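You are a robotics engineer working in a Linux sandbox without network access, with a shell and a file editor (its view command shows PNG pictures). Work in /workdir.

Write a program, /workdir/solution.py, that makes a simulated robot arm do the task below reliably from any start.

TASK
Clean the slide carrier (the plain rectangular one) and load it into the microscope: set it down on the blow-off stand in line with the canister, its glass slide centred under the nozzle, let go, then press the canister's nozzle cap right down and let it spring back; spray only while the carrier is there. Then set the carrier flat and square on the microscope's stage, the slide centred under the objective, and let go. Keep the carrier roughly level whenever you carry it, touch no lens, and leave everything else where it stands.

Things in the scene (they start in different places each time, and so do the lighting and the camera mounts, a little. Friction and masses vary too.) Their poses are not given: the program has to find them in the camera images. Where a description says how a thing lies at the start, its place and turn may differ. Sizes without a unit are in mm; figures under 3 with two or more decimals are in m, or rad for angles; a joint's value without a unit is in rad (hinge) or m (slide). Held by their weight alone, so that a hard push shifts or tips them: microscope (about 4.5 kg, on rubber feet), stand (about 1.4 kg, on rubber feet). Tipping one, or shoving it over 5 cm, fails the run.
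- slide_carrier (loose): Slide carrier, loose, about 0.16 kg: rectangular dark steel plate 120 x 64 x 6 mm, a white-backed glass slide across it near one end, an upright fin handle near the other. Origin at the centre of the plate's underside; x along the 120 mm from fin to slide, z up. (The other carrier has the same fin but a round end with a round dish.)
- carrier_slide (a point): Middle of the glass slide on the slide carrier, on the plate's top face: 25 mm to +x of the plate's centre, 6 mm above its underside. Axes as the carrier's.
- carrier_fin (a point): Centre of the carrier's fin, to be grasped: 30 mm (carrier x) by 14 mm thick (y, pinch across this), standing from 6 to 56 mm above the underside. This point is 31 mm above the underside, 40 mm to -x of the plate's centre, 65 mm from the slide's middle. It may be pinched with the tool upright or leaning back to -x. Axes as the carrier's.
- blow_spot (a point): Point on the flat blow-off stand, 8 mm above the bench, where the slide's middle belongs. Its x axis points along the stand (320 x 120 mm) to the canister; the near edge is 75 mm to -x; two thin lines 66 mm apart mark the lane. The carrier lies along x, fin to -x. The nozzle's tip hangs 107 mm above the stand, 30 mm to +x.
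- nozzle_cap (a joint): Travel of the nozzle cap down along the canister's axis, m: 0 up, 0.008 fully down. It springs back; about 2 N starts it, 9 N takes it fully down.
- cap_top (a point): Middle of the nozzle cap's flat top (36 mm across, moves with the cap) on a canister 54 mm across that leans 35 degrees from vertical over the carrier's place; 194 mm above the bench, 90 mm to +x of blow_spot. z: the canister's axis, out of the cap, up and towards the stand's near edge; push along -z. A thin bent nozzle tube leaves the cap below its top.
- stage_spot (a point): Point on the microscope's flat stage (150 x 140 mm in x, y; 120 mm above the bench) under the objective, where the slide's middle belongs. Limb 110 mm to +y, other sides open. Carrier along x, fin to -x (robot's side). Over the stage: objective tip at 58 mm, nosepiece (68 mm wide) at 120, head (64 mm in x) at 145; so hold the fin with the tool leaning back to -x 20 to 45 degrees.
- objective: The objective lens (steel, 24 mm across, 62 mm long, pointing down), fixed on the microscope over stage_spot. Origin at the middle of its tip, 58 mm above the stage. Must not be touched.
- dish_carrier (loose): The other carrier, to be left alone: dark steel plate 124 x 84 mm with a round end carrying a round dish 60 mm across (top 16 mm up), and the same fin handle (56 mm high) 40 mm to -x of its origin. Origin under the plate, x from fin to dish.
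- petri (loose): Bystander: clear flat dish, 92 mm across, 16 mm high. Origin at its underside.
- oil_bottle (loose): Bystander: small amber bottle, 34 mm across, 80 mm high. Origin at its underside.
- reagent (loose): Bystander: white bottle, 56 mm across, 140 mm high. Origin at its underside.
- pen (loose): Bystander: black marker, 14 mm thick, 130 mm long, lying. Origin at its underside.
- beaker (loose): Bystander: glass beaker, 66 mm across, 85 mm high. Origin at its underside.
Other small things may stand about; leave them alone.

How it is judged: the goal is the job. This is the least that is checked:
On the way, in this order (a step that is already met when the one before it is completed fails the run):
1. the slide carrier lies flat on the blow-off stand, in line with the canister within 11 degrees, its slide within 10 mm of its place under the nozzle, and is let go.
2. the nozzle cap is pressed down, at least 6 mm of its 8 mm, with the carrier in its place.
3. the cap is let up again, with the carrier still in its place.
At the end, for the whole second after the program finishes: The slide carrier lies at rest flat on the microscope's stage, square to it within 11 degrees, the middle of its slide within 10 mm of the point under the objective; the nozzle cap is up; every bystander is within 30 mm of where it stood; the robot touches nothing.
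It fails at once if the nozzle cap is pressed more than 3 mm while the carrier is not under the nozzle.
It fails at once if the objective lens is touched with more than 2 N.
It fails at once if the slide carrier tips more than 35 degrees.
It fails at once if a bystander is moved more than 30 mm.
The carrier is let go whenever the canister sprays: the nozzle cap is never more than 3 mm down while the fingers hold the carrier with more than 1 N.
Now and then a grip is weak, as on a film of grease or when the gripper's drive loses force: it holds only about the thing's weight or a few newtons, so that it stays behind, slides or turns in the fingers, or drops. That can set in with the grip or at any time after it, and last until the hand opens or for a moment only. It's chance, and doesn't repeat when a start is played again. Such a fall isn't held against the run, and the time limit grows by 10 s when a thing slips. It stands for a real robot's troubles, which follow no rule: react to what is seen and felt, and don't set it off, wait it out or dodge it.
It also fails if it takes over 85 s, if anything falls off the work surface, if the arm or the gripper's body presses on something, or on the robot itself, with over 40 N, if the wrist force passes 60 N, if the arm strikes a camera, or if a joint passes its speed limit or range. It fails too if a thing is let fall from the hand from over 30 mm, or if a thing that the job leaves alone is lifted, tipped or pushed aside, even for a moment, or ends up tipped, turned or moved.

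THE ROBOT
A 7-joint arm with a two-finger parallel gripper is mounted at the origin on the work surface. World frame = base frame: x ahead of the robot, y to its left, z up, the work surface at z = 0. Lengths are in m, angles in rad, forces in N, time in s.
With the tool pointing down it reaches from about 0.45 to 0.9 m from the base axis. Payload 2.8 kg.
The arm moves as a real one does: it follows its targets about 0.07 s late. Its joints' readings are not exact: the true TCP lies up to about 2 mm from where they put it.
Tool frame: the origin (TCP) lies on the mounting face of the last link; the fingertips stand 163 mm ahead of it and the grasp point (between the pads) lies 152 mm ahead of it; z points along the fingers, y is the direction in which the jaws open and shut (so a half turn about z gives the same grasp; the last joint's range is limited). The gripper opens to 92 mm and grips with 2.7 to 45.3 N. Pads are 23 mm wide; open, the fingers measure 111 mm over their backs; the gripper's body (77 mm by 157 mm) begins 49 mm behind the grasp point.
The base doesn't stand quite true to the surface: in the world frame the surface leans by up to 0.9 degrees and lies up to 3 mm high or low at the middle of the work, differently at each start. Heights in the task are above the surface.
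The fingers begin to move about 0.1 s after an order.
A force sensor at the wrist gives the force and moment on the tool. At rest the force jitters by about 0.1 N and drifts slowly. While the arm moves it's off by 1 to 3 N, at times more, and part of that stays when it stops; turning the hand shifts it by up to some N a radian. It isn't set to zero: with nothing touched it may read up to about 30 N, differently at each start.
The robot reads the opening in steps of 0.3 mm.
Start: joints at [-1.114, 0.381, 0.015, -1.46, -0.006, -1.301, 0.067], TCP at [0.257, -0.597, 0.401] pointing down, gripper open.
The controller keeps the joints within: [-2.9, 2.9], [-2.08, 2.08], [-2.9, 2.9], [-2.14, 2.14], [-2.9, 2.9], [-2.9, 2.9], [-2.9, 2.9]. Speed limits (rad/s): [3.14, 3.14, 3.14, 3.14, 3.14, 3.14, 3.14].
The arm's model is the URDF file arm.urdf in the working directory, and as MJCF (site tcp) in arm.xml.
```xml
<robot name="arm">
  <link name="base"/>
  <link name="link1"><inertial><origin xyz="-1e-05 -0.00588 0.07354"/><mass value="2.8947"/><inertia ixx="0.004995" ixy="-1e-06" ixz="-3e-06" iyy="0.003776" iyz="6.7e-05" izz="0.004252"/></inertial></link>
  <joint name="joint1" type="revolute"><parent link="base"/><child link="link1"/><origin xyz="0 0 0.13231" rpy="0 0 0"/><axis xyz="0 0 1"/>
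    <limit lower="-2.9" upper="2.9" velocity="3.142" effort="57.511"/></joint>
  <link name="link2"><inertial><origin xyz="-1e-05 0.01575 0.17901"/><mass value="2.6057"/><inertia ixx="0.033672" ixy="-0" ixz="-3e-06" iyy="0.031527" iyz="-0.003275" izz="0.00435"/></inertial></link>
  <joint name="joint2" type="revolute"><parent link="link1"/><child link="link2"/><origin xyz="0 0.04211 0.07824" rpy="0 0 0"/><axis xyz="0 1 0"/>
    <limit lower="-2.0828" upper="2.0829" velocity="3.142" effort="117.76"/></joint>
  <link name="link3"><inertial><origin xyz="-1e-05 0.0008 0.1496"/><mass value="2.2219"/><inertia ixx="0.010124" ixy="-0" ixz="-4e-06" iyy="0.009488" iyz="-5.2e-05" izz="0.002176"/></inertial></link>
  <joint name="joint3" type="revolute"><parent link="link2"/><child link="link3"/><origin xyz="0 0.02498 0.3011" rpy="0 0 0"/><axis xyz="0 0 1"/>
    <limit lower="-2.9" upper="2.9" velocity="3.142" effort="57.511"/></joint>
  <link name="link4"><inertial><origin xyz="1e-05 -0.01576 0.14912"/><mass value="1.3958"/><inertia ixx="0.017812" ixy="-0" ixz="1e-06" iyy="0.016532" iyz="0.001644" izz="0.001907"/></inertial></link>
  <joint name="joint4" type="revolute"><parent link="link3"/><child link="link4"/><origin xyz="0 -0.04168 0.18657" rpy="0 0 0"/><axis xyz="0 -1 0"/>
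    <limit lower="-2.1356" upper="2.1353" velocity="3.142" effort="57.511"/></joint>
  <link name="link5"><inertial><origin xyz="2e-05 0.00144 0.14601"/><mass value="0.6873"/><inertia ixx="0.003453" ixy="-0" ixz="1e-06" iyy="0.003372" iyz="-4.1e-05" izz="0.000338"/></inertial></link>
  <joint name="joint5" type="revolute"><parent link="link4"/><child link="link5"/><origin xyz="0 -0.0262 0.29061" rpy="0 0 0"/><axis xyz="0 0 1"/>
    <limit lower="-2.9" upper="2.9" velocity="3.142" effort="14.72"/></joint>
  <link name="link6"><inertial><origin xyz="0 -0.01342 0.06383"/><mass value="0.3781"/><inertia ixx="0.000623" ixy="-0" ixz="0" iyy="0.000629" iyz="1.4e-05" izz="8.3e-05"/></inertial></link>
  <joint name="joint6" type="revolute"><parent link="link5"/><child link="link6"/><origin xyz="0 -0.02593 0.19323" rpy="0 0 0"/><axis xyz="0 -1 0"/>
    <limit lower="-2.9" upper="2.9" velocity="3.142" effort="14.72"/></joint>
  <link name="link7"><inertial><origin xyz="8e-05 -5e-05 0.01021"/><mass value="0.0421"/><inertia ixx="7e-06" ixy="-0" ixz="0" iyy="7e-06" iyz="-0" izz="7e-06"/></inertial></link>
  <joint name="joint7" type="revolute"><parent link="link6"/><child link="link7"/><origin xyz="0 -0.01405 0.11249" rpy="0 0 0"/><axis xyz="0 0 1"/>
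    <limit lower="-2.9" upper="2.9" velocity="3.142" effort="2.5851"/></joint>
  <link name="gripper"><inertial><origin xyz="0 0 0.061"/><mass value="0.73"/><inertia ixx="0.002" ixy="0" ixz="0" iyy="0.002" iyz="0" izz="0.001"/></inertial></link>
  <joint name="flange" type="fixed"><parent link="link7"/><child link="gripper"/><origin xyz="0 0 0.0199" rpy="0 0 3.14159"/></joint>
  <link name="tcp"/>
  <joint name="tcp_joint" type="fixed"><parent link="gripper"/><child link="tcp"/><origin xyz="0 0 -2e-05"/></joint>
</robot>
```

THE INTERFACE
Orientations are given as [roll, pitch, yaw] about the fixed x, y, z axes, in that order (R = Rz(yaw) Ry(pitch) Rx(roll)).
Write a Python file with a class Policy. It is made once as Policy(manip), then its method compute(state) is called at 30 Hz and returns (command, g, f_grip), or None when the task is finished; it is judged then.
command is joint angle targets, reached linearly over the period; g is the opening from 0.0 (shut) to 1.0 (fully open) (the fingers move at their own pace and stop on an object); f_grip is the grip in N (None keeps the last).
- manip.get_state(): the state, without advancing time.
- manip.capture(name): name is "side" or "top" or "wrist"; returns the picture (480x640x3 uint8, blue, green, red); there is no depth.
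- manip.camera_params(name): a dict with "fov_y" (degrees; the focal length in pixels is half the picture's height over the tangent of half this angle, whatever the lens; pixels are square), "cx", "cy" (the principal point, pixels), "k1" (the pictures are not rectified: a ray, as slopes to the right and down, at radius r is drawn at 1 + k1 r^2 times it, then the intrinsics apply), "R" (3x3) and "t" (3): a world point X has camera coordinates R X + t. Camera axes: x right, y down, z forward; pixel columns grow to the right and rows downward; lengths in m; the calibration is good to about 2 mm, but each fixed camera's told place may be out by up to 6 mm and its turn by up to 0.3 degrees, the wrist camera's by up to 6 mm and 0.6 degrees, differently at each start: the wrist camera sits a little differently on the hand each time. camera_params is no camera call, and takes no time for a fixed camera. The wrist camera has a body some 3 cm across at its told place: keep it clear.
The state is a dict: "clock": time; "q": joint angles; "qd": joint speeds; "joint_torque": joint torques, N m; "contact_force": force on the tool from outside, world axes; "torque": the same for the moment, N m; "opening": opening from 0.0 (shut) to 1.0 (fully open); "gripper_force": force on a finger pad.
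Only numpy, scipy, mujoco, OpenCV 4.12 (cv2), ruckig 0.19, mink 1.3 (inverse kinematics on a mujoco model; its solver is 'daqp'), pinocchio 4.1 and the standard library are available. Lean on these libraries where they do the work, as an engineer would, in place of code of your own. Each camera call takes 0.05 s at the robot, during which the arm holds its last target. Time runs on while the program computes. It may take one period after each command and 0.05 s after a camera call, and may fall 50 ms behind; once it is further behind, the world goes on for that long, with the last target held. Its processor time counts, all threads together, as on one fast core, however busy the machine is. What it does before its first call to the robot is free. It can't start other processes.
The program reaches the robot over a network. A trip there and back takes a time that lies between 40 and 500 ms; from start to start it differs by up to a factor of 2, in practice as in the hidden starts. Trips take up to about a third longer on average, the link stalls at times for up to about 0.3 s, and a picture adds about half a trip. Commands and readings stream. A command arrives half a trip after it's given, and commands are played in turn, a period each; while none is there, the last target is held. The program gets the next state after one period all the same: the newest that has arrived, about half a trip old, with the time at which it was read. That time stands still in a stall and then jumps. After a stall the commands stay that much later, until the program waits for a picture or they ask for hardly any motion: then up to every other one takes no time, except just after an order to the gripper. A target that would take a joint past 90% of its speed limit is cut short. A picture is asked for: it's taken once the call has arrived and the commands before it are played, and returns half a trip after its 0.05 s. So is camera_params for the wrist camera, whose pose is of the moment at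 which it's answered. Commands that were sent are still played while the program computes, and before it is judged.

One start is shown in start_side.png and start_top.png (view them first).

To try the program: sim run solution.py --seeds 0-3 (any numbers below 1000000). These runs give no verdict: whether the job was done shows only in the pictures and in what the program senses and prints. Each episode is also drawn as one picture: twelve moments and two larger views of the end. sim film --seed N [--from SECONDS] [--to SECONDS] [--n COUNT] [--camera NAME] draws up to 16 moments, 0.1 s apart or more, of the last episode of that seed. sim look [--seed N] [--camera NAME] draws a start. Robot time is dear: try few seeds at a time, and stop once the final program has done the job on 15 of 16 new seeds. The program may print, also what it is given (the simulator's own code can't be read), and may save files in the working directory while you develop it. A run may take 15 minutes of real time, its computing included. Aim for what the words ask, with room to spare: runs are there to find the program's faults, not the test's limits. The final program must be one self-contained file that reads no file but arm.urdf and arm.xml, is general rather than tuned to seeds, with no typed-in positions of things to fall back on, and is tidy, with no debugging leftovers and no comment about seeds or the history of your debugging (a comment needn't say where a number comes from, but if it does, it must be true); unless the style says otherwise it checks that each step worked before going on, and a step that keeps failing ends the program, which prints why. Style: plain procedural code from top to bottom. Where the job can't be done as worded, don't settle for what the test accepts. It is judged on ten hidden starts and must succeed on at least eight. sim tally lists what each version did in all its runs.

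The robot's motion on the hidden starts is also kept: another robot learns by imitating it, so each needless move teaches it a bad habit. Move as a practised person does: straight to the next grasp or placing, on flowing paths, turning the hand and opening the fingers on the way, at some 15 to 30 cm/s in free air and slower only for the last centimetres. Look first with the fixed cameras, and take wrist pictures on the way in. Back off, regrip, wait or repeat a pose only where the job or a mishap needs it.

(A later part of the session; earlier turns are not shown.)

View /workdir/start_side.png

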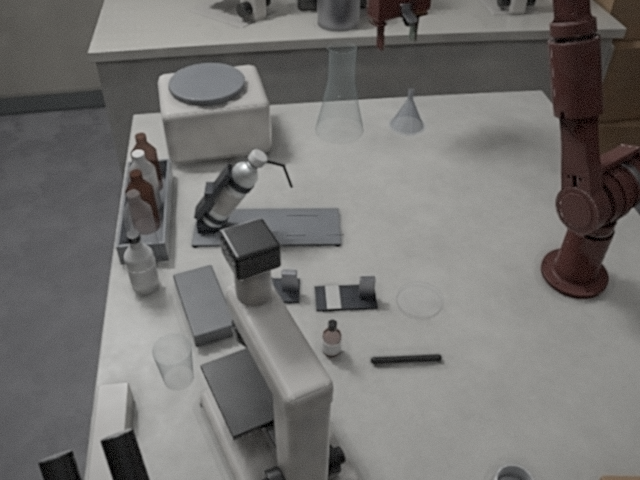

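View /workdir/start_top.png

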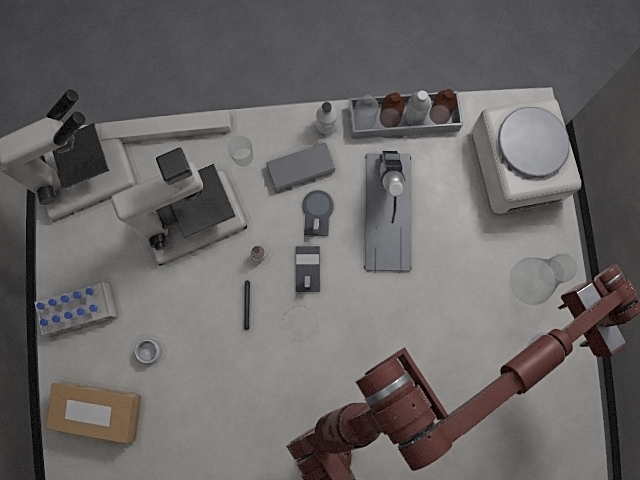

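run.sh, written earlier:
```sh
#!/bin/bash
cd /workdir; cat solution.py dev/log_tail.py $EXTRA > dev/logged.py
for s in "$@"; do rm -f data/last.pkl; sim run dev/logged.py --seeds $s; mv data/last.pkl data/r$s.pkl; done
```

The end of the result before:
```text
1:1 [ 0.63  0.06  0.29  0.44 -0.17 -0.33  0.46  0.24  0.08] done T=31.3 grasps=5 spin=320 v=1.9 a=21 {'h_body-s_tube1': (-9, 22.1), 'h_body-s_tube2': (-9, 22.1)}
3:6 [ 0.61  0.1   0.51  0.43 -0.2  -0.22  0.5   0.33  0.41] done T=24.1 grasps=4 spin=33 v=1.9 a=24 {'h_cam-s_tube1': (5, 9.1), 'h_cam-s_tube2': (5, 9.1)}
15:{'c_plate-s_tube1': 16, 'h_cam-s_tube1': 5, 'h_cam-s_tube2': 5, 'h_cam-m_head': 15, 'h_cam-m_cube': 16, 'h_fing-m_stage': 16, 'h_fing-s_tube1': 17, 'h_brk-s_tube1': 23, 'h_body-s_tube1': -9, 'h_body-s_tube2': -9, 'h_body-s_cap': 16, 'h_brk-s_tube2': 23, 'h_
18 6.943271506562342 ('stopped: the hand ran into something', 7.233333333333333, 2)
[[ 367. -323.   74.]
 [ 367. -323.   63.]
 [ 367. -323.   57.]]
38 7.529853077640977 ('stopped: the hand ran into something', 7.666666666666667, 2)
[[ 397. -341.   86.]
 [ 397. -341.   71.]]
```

```bash
cd /workdir && dev/run.sh 3 9 2>&1 | cut -c1-200; python dev/tr.py 3 >/dev/null; cp pics/b.png pics/b3.png;  python dev/tr.py 9 >/dev/null
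```

```text
seed 3: ran (25.47 s, 0.53 s of it while the program computed)
  peaks (forces smoothed over 0.04 s; joint_speed as a share of its limit): {'wrist_N': 17.86, 'joint_speed': 0.6}
  printed:
      0.17 fit wrist {'fingers': 1.0}
      0.32 fit top {'stand': 0.57, 'scope': 0.99, 'carrier': 0.97}
      3.73 fit wrist {'carrier': 1.0}
      7.43 fit wrist {'carrier': 0.99, 'stand': 0.47} [ -1.   -0.1  -1.3  -0.4 -11.9  -0.5]
      9.70 fit wrist {'carrier': 1.0, 'stand': 0.57}
    carrier on the stand: 1.0 mm and 0.1 degrees off
    cap pressed 8.4 mm with 16.7 N
      20.94 fit wrist {'carrier': 0.99, 'scope': 0.74} [ 0.1 -0.2 -0.  -0.3 -9.5  0.6]
      23.50 fit wrist {'carrier': 0.88, 'scope': 0.97}
    carrier on the scope: 3.6 mm and 0.3 degrees off
    done
      bench [ 0.   0.  -1.5  2.7 -9.  -0. ] wrist [ 0.9  0.1  0.5  0.7 -4.9 -2.1] pose [0.48 0.25 0.19 0.24 0.58 0.   1.85]
seed 3 drawn, picture: /workdir/pics/film_30_3.png
1 run
seed 9: ran (26.1 s, 0.86 s of it while the program computed)
  peaks (forces smoothed over 0.04 s; joint_speed as a share of its limit): {'wrist_N': 19.56, 'joint_speed': 0.57}
  printed:
      0.21 fit wrist {'fingers': 1.0}
      0.37 fit top {'stand': 0.72, 'scope': 0.99, 'carrier': 0.98}
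      4.40 fit wrist {'carrier': 1.0}
      8.33 fit wrist {'carrier': 0.96, 'stand': 0.88} [ 0.7 -0.3 -0.7 -1.2  6.6 -5. ]
      10.27 fit wrist {'carrier': 1.0, 'stand': 0.62}
    carrier on the stand: 0.7 mm and 0.4 degrees off
    cap pressed 8.2 mm with 16.7 N
      21.02 fit wrist {'carrier': 1.0, 'scope': 0.64} [-0.5  0.2 -1.5  0.5 30.5  1.8]
      24.14 fit wrist {'carrier': 0.87, 'scope': 0.8}
    carrier on the scope: 1.9 mm and 0.3 degrees off
    done
      bench [ 0.   0.  -0.3 -7.5  7.6  0. ] wrist [2.6 0.4 1.4 1.8 0.6 1.8] pose [0.41 0.19 0.18 0.37 0.35 3.14 1.97]
seed 9 drawn, picture: /workdir/pics/film_31_9.png
1 run
```

View /workdir/pics/film_30_3.png

View /workdir/pics/b3.png

View /workdir/pics/b.png

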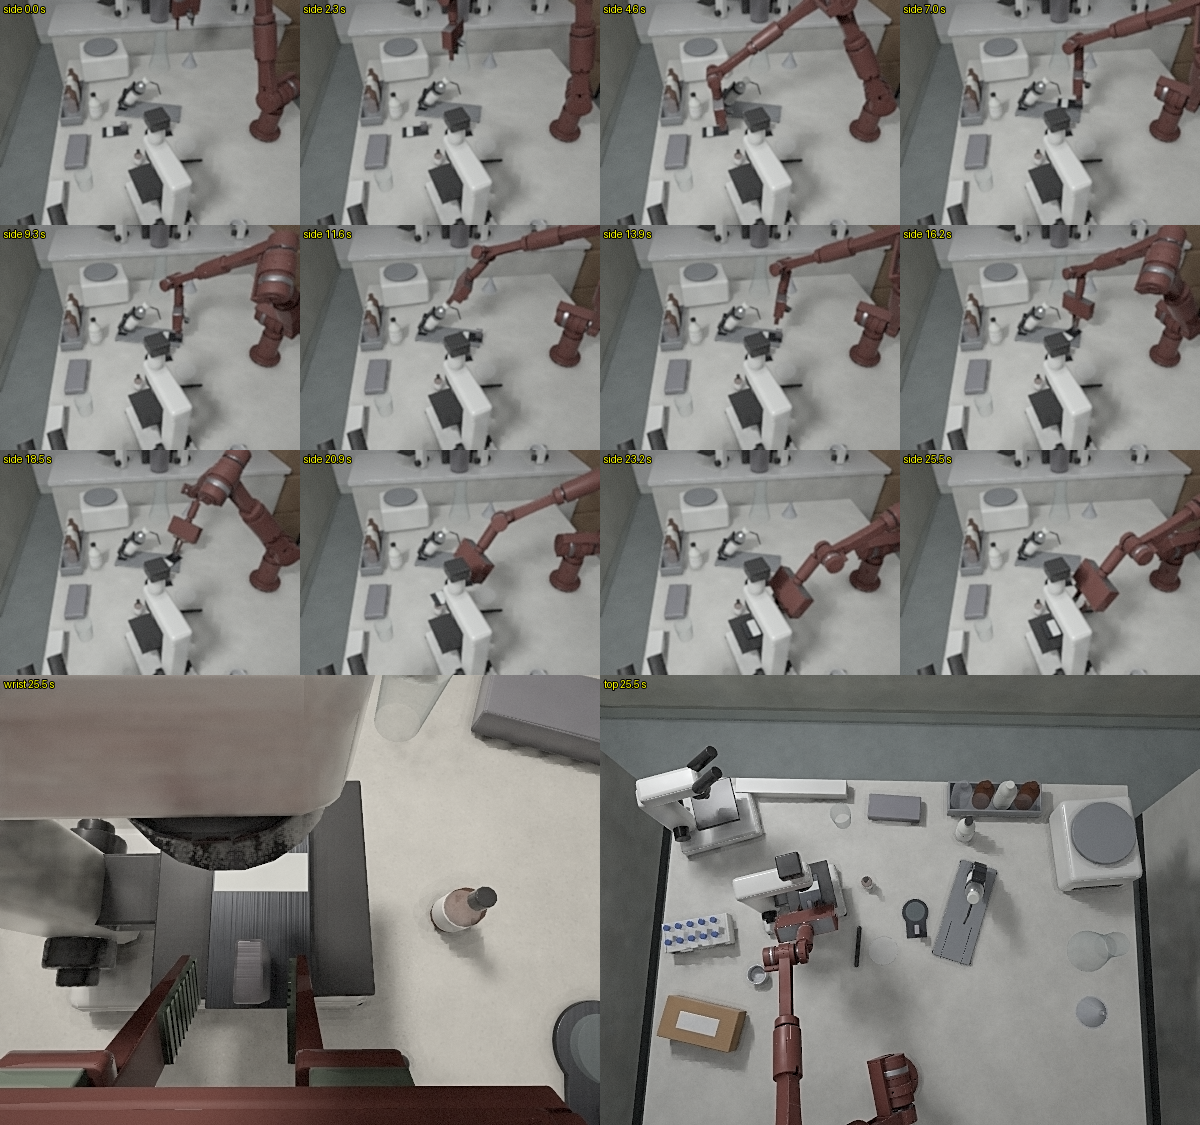

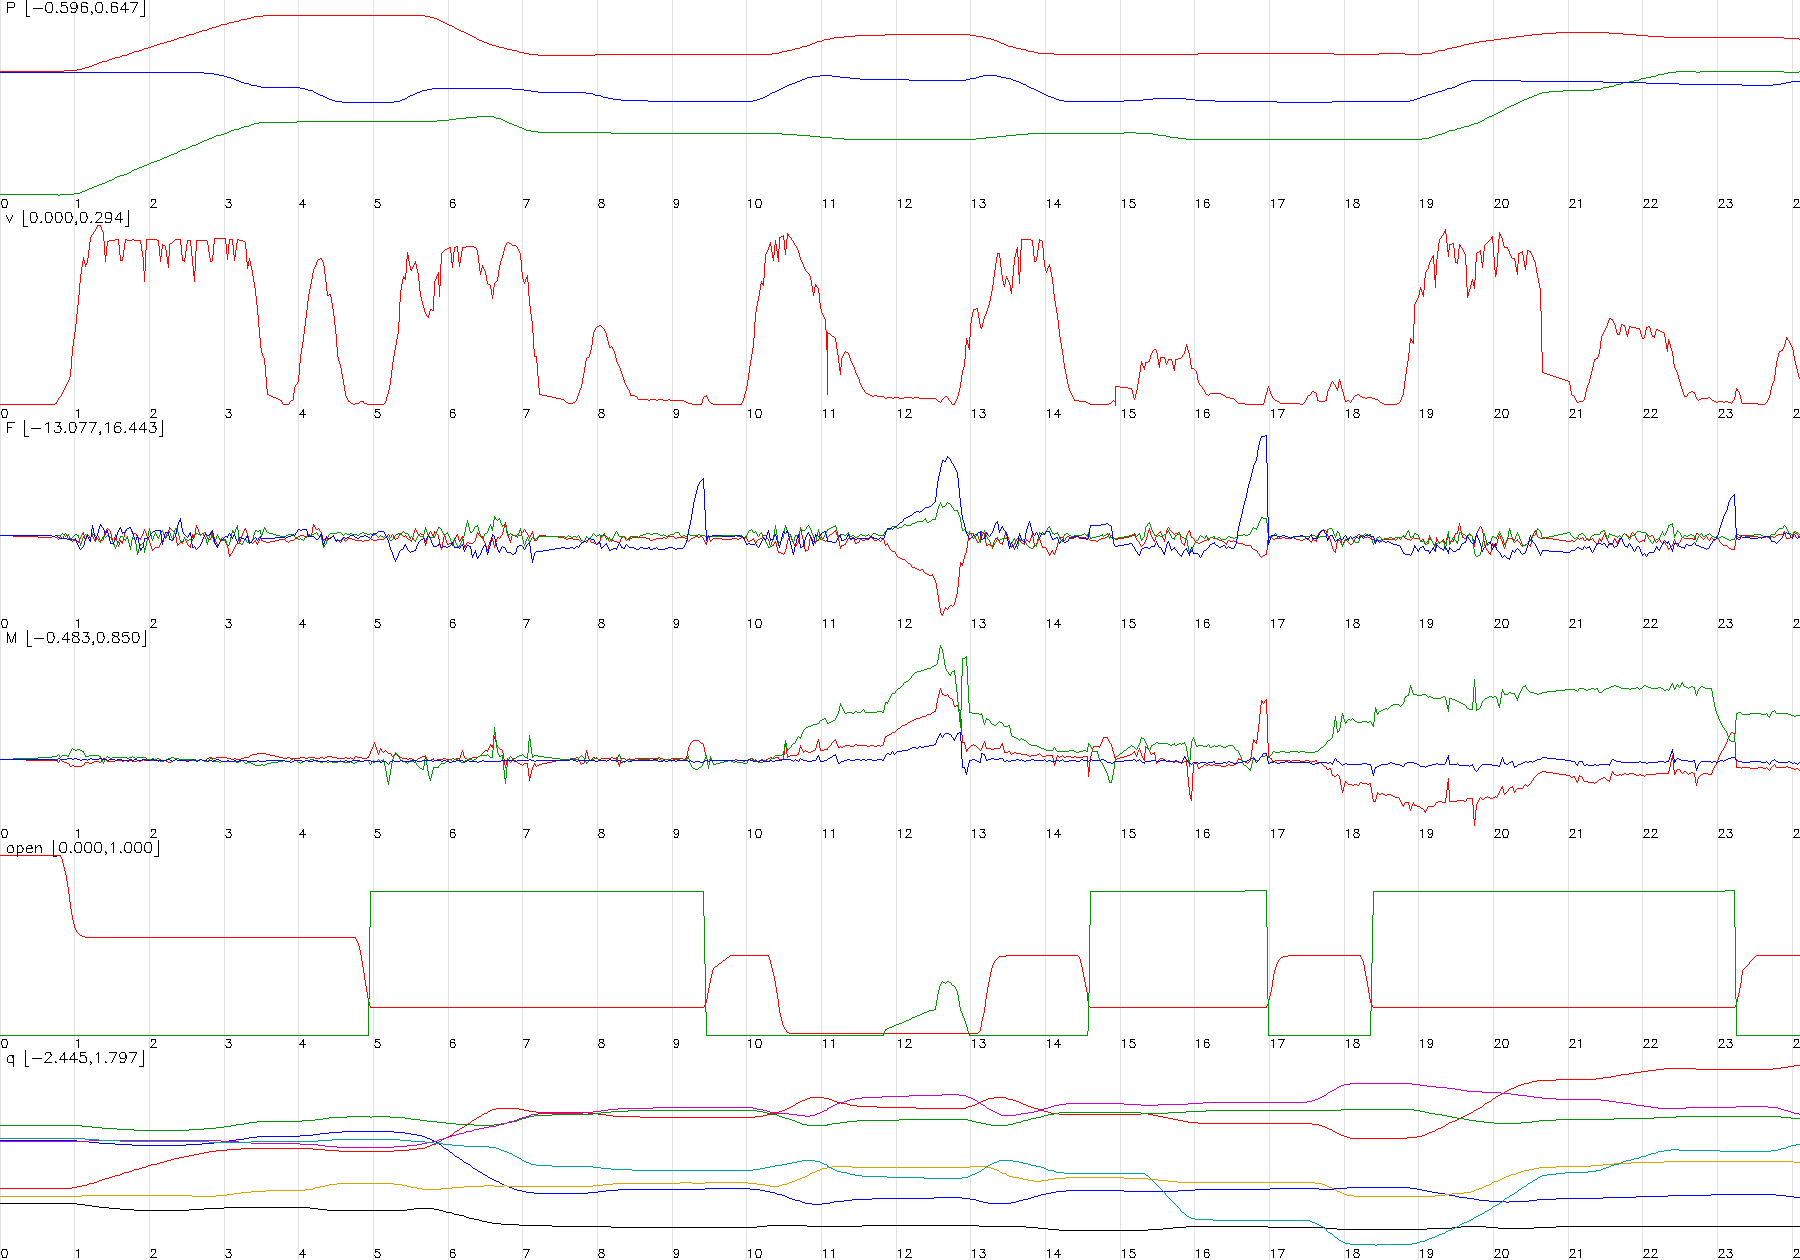

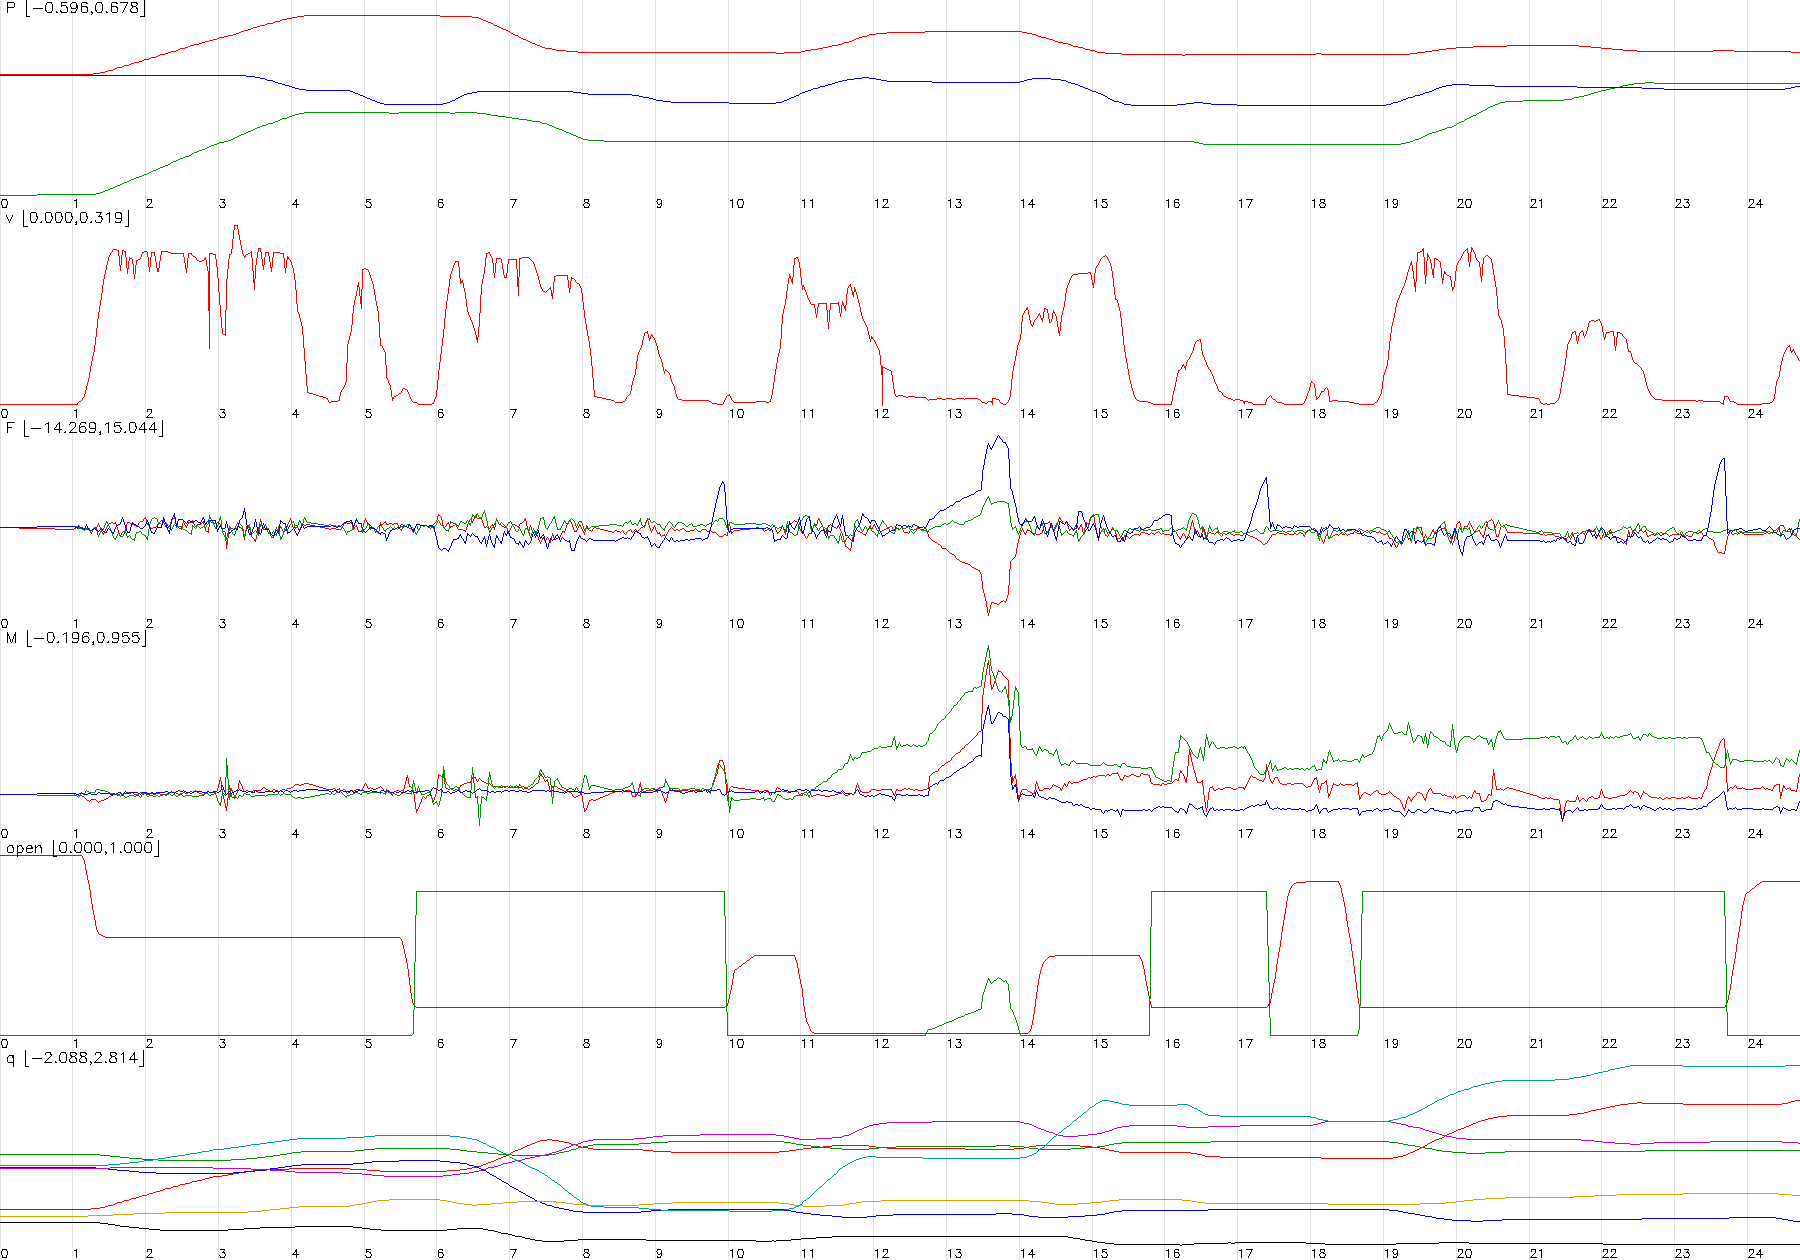

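```bash
cd /workdir && cat dev/show.py; python dev/show.py 3:5,6 9:5,6; cat > /tmp/d.py <<'EOF'
import sys;sys.path.insert(0,'/workdir');sys.path.insert(0,'/workdir/dev')
from u import *
import solution as S
for s in sys.argv[1:]:
    L=pickle.load(open(f'/workdir/data/r{s}.pkl','rb'))
    for i,p in enumerate(L['pics']):
        if 'after' not in p or i<1: continue
        vars(S.scene).update(p['after'])
        d=[np.round(np.r_[S.where(k)[:3,3]*1000,np.degrees(S.heading(S.where(k)))],1) for k in('stand','scope')]
        c=''
        if S.scene.hold is None: 
            k='scope' if 'scope' in p['things'] else 'stand';c=np.round(S.apply(np.linalg.inv(S.where(k))@S.where('carrier'),-S.PINCH_FROM_SPOT)*1000,1)
        print(s,i,*d,np.round(S.scene.x[S.PARTS['wrist']]*1000,1),c)
EOF
python /tmp/d.py 2 3 9
```

View /workdir/pics/a.png

```text
import sys;sys.path.insert(0,'/workdir')
from t1 import *
def view_of(p,key='after'):
    vars(S.scene).update(p.get(key,p['before']))
    g=cv2.cvtColor(p['im'],6).astype(np.float32)
    return S.SimpleNamespace(camera=p['cam'],grey=cv2.GaussianBlur(g,(0,0),.9)+20,tool=S.forward(p['st']['q']),opening=p['st']['opening'])
if __name__=='__main__':
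    ims=[]
    for a in sys.argv[1:]:
        s,ks=a.split(':');L=pickle.load(open(f'data/r{s}.pkl','rb'))
        for k in ks.split(','):
            p=L['pics'][int(k)];ims.append(draw(view_of(p),p['im'],p.get('things',['carrier']),1.5))
    while len(ims)%2: ims.append(ims[0]*0)
    cv2.imwrite('pics/a.png',np.vstack([np.hstack(ims[i:i+2]) for i in range(0,len(ims),2)]))
2 1 [ 461.5 -323.3    7.7  -18.9] [466.8 179.7 120.2  -0.3] [0.5 4.2 4.4 3.2 2.2 1.3] [ 156.2 -293.9 -120. ]
2 2 [ 456.8 -324.2    6.6  -18.9] [462.4 179.  119.   -0.3] [0.5 4.2 4.4 3.  2.2 1.5] [ 83.1 248.5  -8. ]
2 3 [ 458.2 -330.3    5.6  -19.7] [462.7 176.2 119.4  -0.3] [0.7 4.2 4.5 3.  1.3 2.6] 
2 4 [ 457.9 -330.3    4.6  -19.6] [462.6 176.4 119.7  -0.3] [0.7 4.2 4.5 3.1 1.2 2.6] [ 1.  -0.3  0.2]
2 5 [ 458.1 -330.2    4.6  -19.6] [465.7 179.4 120.9  -0.6] [0.7 4.1 4.6 1.9 1.6 3.5] 
2 6 [ 458.1 -330.2    4.6  -19.6] [466.2 179.3 120.2  -0.6] [0.7 4.  4.6 1.4 2.  3.6] [-0.8 -0.3  0.4]
3 1 [ 426.2 -185.4    8.3  -16.6] [549.6 264.1 119.4  16.4] [ 0.6 -0.   0.3  0.4 -3.2 -4.1] [  49.5 -386.1 -120. ]
3 2 [ 428.7 -182.     7.3  -16.5] [551.9 267.7 119.1  16.4] [ 0.6  0.1  0.3  1.1 -3.6 -4.1] [242.  170.2  -8. ]
3 3 [ 433.1 -187.6    6.6  -17.2] [553.4 264.9 119.1  16.4] [ 0.8  0.1  0.4  1.4 -4.4 -3.5] 
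3 4 [ 432.4 -187.9    4.9  -17. ] [553.5 265.1 119.3  16.4] [ 0.8  0.1  0.4  0.9 -4.6 -3.4] [0.4 0.9 0. ]
3 5 [ 432.5 -187.8    4.9  -17. ] [554.8 269.7 119.7  13.8] [ 0.8  0.   0.4  0.5 -4.3 -3. ] 
3 6 [ 432.5 -187.7    5.   -16.9] [553.7 268.8 119.4  14. ] [ 0.9  0.1  0.5  0.7 -4.9 -2.1] [3.6 0.2 0.1]
9 1 [ 474.7 -213.1    8.8    1.1] [492.2 221.7 119.5  21.5] [ 2.3  0.7  1.1  4.4  0.7 -1.7] [ 116.8 -337.3 -120. ]
9 2 [ 471.3 -215.5    7.7    1.1] [489.  219.5 118.3  21.5] [ 2.3  0.7  1.1  4.2  0.8 -1.4] [251.9 157.8  -8. ]
9 3 [ 473.4 -218.3    9.5    0.5] [489.6 217.6 118.3  21.5] [2.5 0.8 1.2 4.4 0.1 0. ] 
9 4 [ 473.4 -218.6    9.7    0.3] [489.5 217.4 118.6  21.5] [ 2.6  0.7  1.3  4.1 -0.3  0.2] [0.2 0.6 0.3]
9 5 [ 473.5 -218.4    9.8    0.4] [493.3 224.1 119.9  21.2] [2.5 0.6 1.3 3.5 0.7 0.4] 
9 6 [ 473.6 -218.3    9.9    0.4] [492.8 223.1 118.4  21.3] [2.6 0.4 1.4 1.8 0.6 1.8] [1.6 1.  0.3]
```

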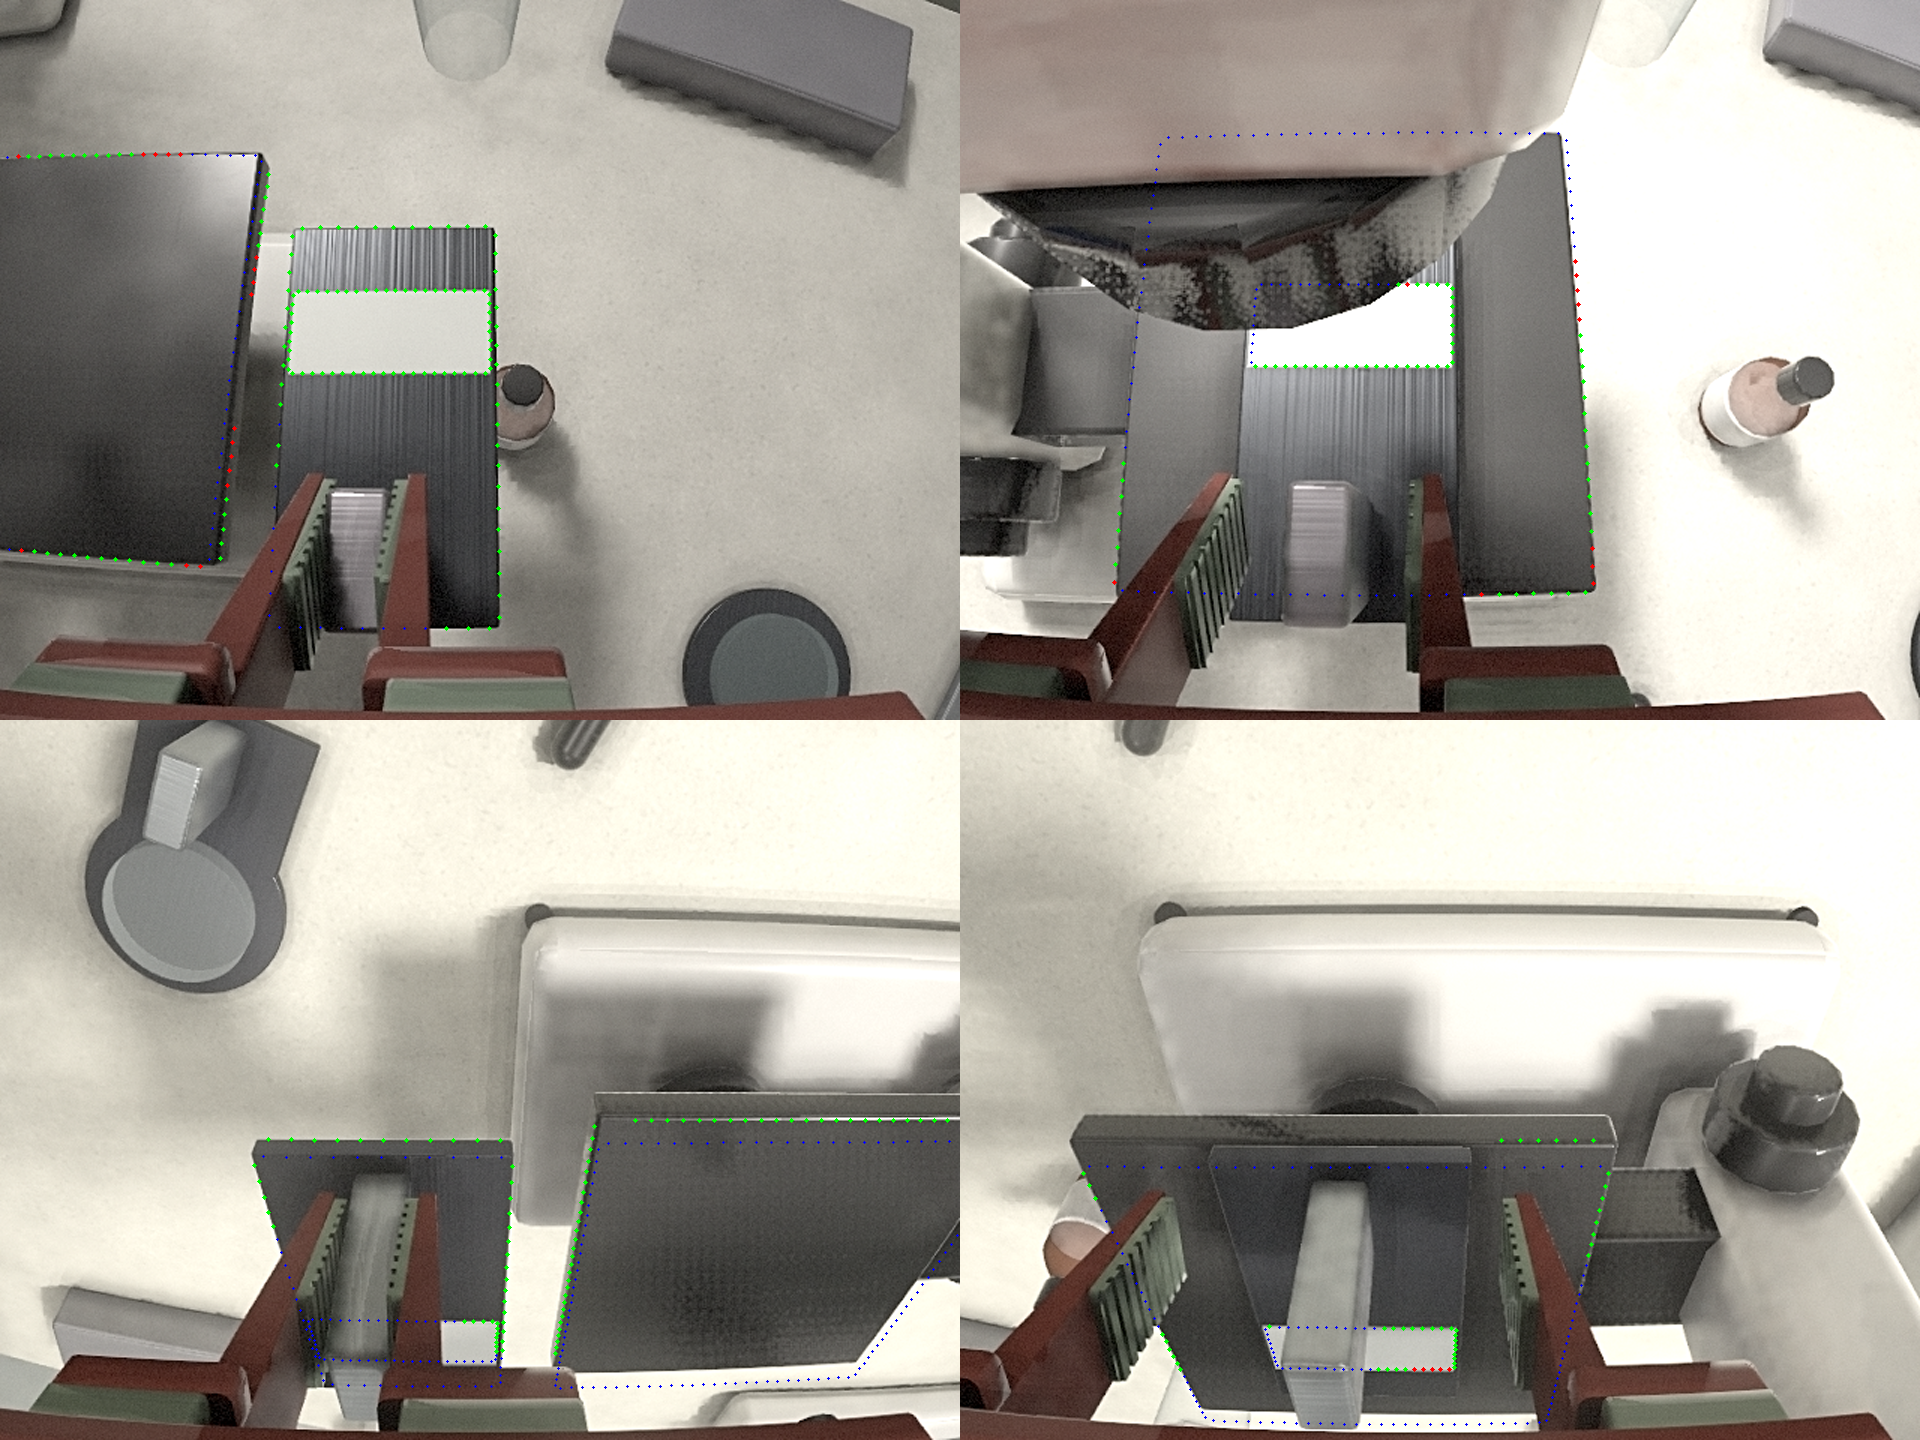

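```bash
cd /workdir && cat dev/replay.py; python dev/show.py 2:5,6 9:5,6; cp pics/a.png pics/a2.png; cat > /tmp/z.py <<'EOF'
import pickle,cv2,numpy as np
o=[]
for s in (2,9):
    L=pickle.load(open(f'/workdir/data/r{s}.pkl','rb'))
    o.append(np.hstack([cv2.resize((255*(L['pics'][k]['im'][180:]/255.)**.6).astype(np.uint8),None,fx=1.55,fy=1.55,interpolation=cv2.INTER_CUBIC) for k in(5,6)]))
cv2.imwrite('/workdir/pics/a.png',np.vstack(o))
EOF
python /tmp/z.py
```

View /workdir/pics/a.png

View /workdir/pics/a2.png

```text
import sys;sys.path.insert(0,'/workdir')
from show import *
class RL:
    def __init__(s,L): s.L=L;s.p=L['pics'][0]
    def capture(s,c): return s.p['im']
    def camera_params(s,c): return s.L['params'][c]
    def get_state(s): return s.p['st']
def replay(seed,last=99,verbose=True):
    L=pickle.load(open(f'data/r{seed}.pkl','rb'));k=S.robot.link=RL(L);S.start_scene();S.calibrate_wrist();k.p=L['pics'][1];S.survey();out=[]
    of=S.fit;sh=[];S.fit=lambda *a:(r:=of(*a),sh.append({k:round(float(v),2) for k,v in r.items()}))[0]
    for i,p in enumerate(L['pics'][2:last],2):
        k.p=p;b=p['before'];th=p.get('things',['carrier']);sh.clear();x0=S.scene.x.copy();msg=''
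        if p['cam']!='wrist': continue
        try:
            if b['hold'] is not None: S.scene.hold=b['hold'];S.see_held_carrier(th[1])
            else:
                if S.scene.hold is not None: S.believe_lying(S.forward(p['st']['q'])@S.scene.hold@S.frame(*S.scene.x[S.PARTS['carrier']]),[0.008, 0.004, 0.0005, 0.005, 0.005, 0.03]);x0=S.scene.x.copy()
                S.see_lying_carrier(th[1:])
                if len(th)>1: msg=(S.apply(np.linalg.inv(S.where(th[1]))@S.where('carrier'),-S.PINCH_FROM_SPOT)*1000).round(1)
        except (S.Mishap,S.Failure) as e: msg=str(e)
        d=(S.scene.x-x0)*1000;v=S.photograph('wrist') if 0 else view_of2(p)
        if verbose: print(seed,i,sh,'car',(S.scene.x[S.PARTS['carrier']]*1000 if S.scene.hold is not None else d[S.PARTS['carrier']]).round(1),*[f'd{t} {d[S.PARTS[t]][[0,1,5]].round(1)}' for t in th[1:]],'arm',(S.scene.x[S.PARTS['arm']]*1000).round(1),msg)
        out.append((i,v,p,dict(vars(S.scene),x=S.scene.x.copy()),th))
    if verbose: print('   wrist',(S.scene.x[S.PARTS['wrist']]*1000).round(1),'bench',(S.scene.x[S.PARTS['bench']]*1000).round(1)[2:5])
    S.fit=of;return out
def view_of2(p):
    g=cv2.cvtColor(p['im'],6).astype(np.float32)
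    return S.SimpleNamespace(camera=p['cam'],grey=cv2.GaussianBlur(g,(0,0),.9)+20,tool=S.forward(p['st']['q']),opening=p['st']['opening'])
if __name__=='__main__':
    ims=[]
    for a in sys.argv[1:]:
        s,ks=(a+':').split(':')[:2];ks=[int(k) for k in ks.split(',') if k]
        for i,v,p,sc,th in replay(s,7):
            if i in ks: vars(S.scene).update(sc);ims.append(draw(v,p['im'],th,1.5))
    if ims:
        while len(ims)%2: ims.append(ims[0]*0)
        cv2.imwrite('pics/a.png',np.vstack([np.hstack(ims[i:i+2]) for i in range(0,len(ims),2)]))
```

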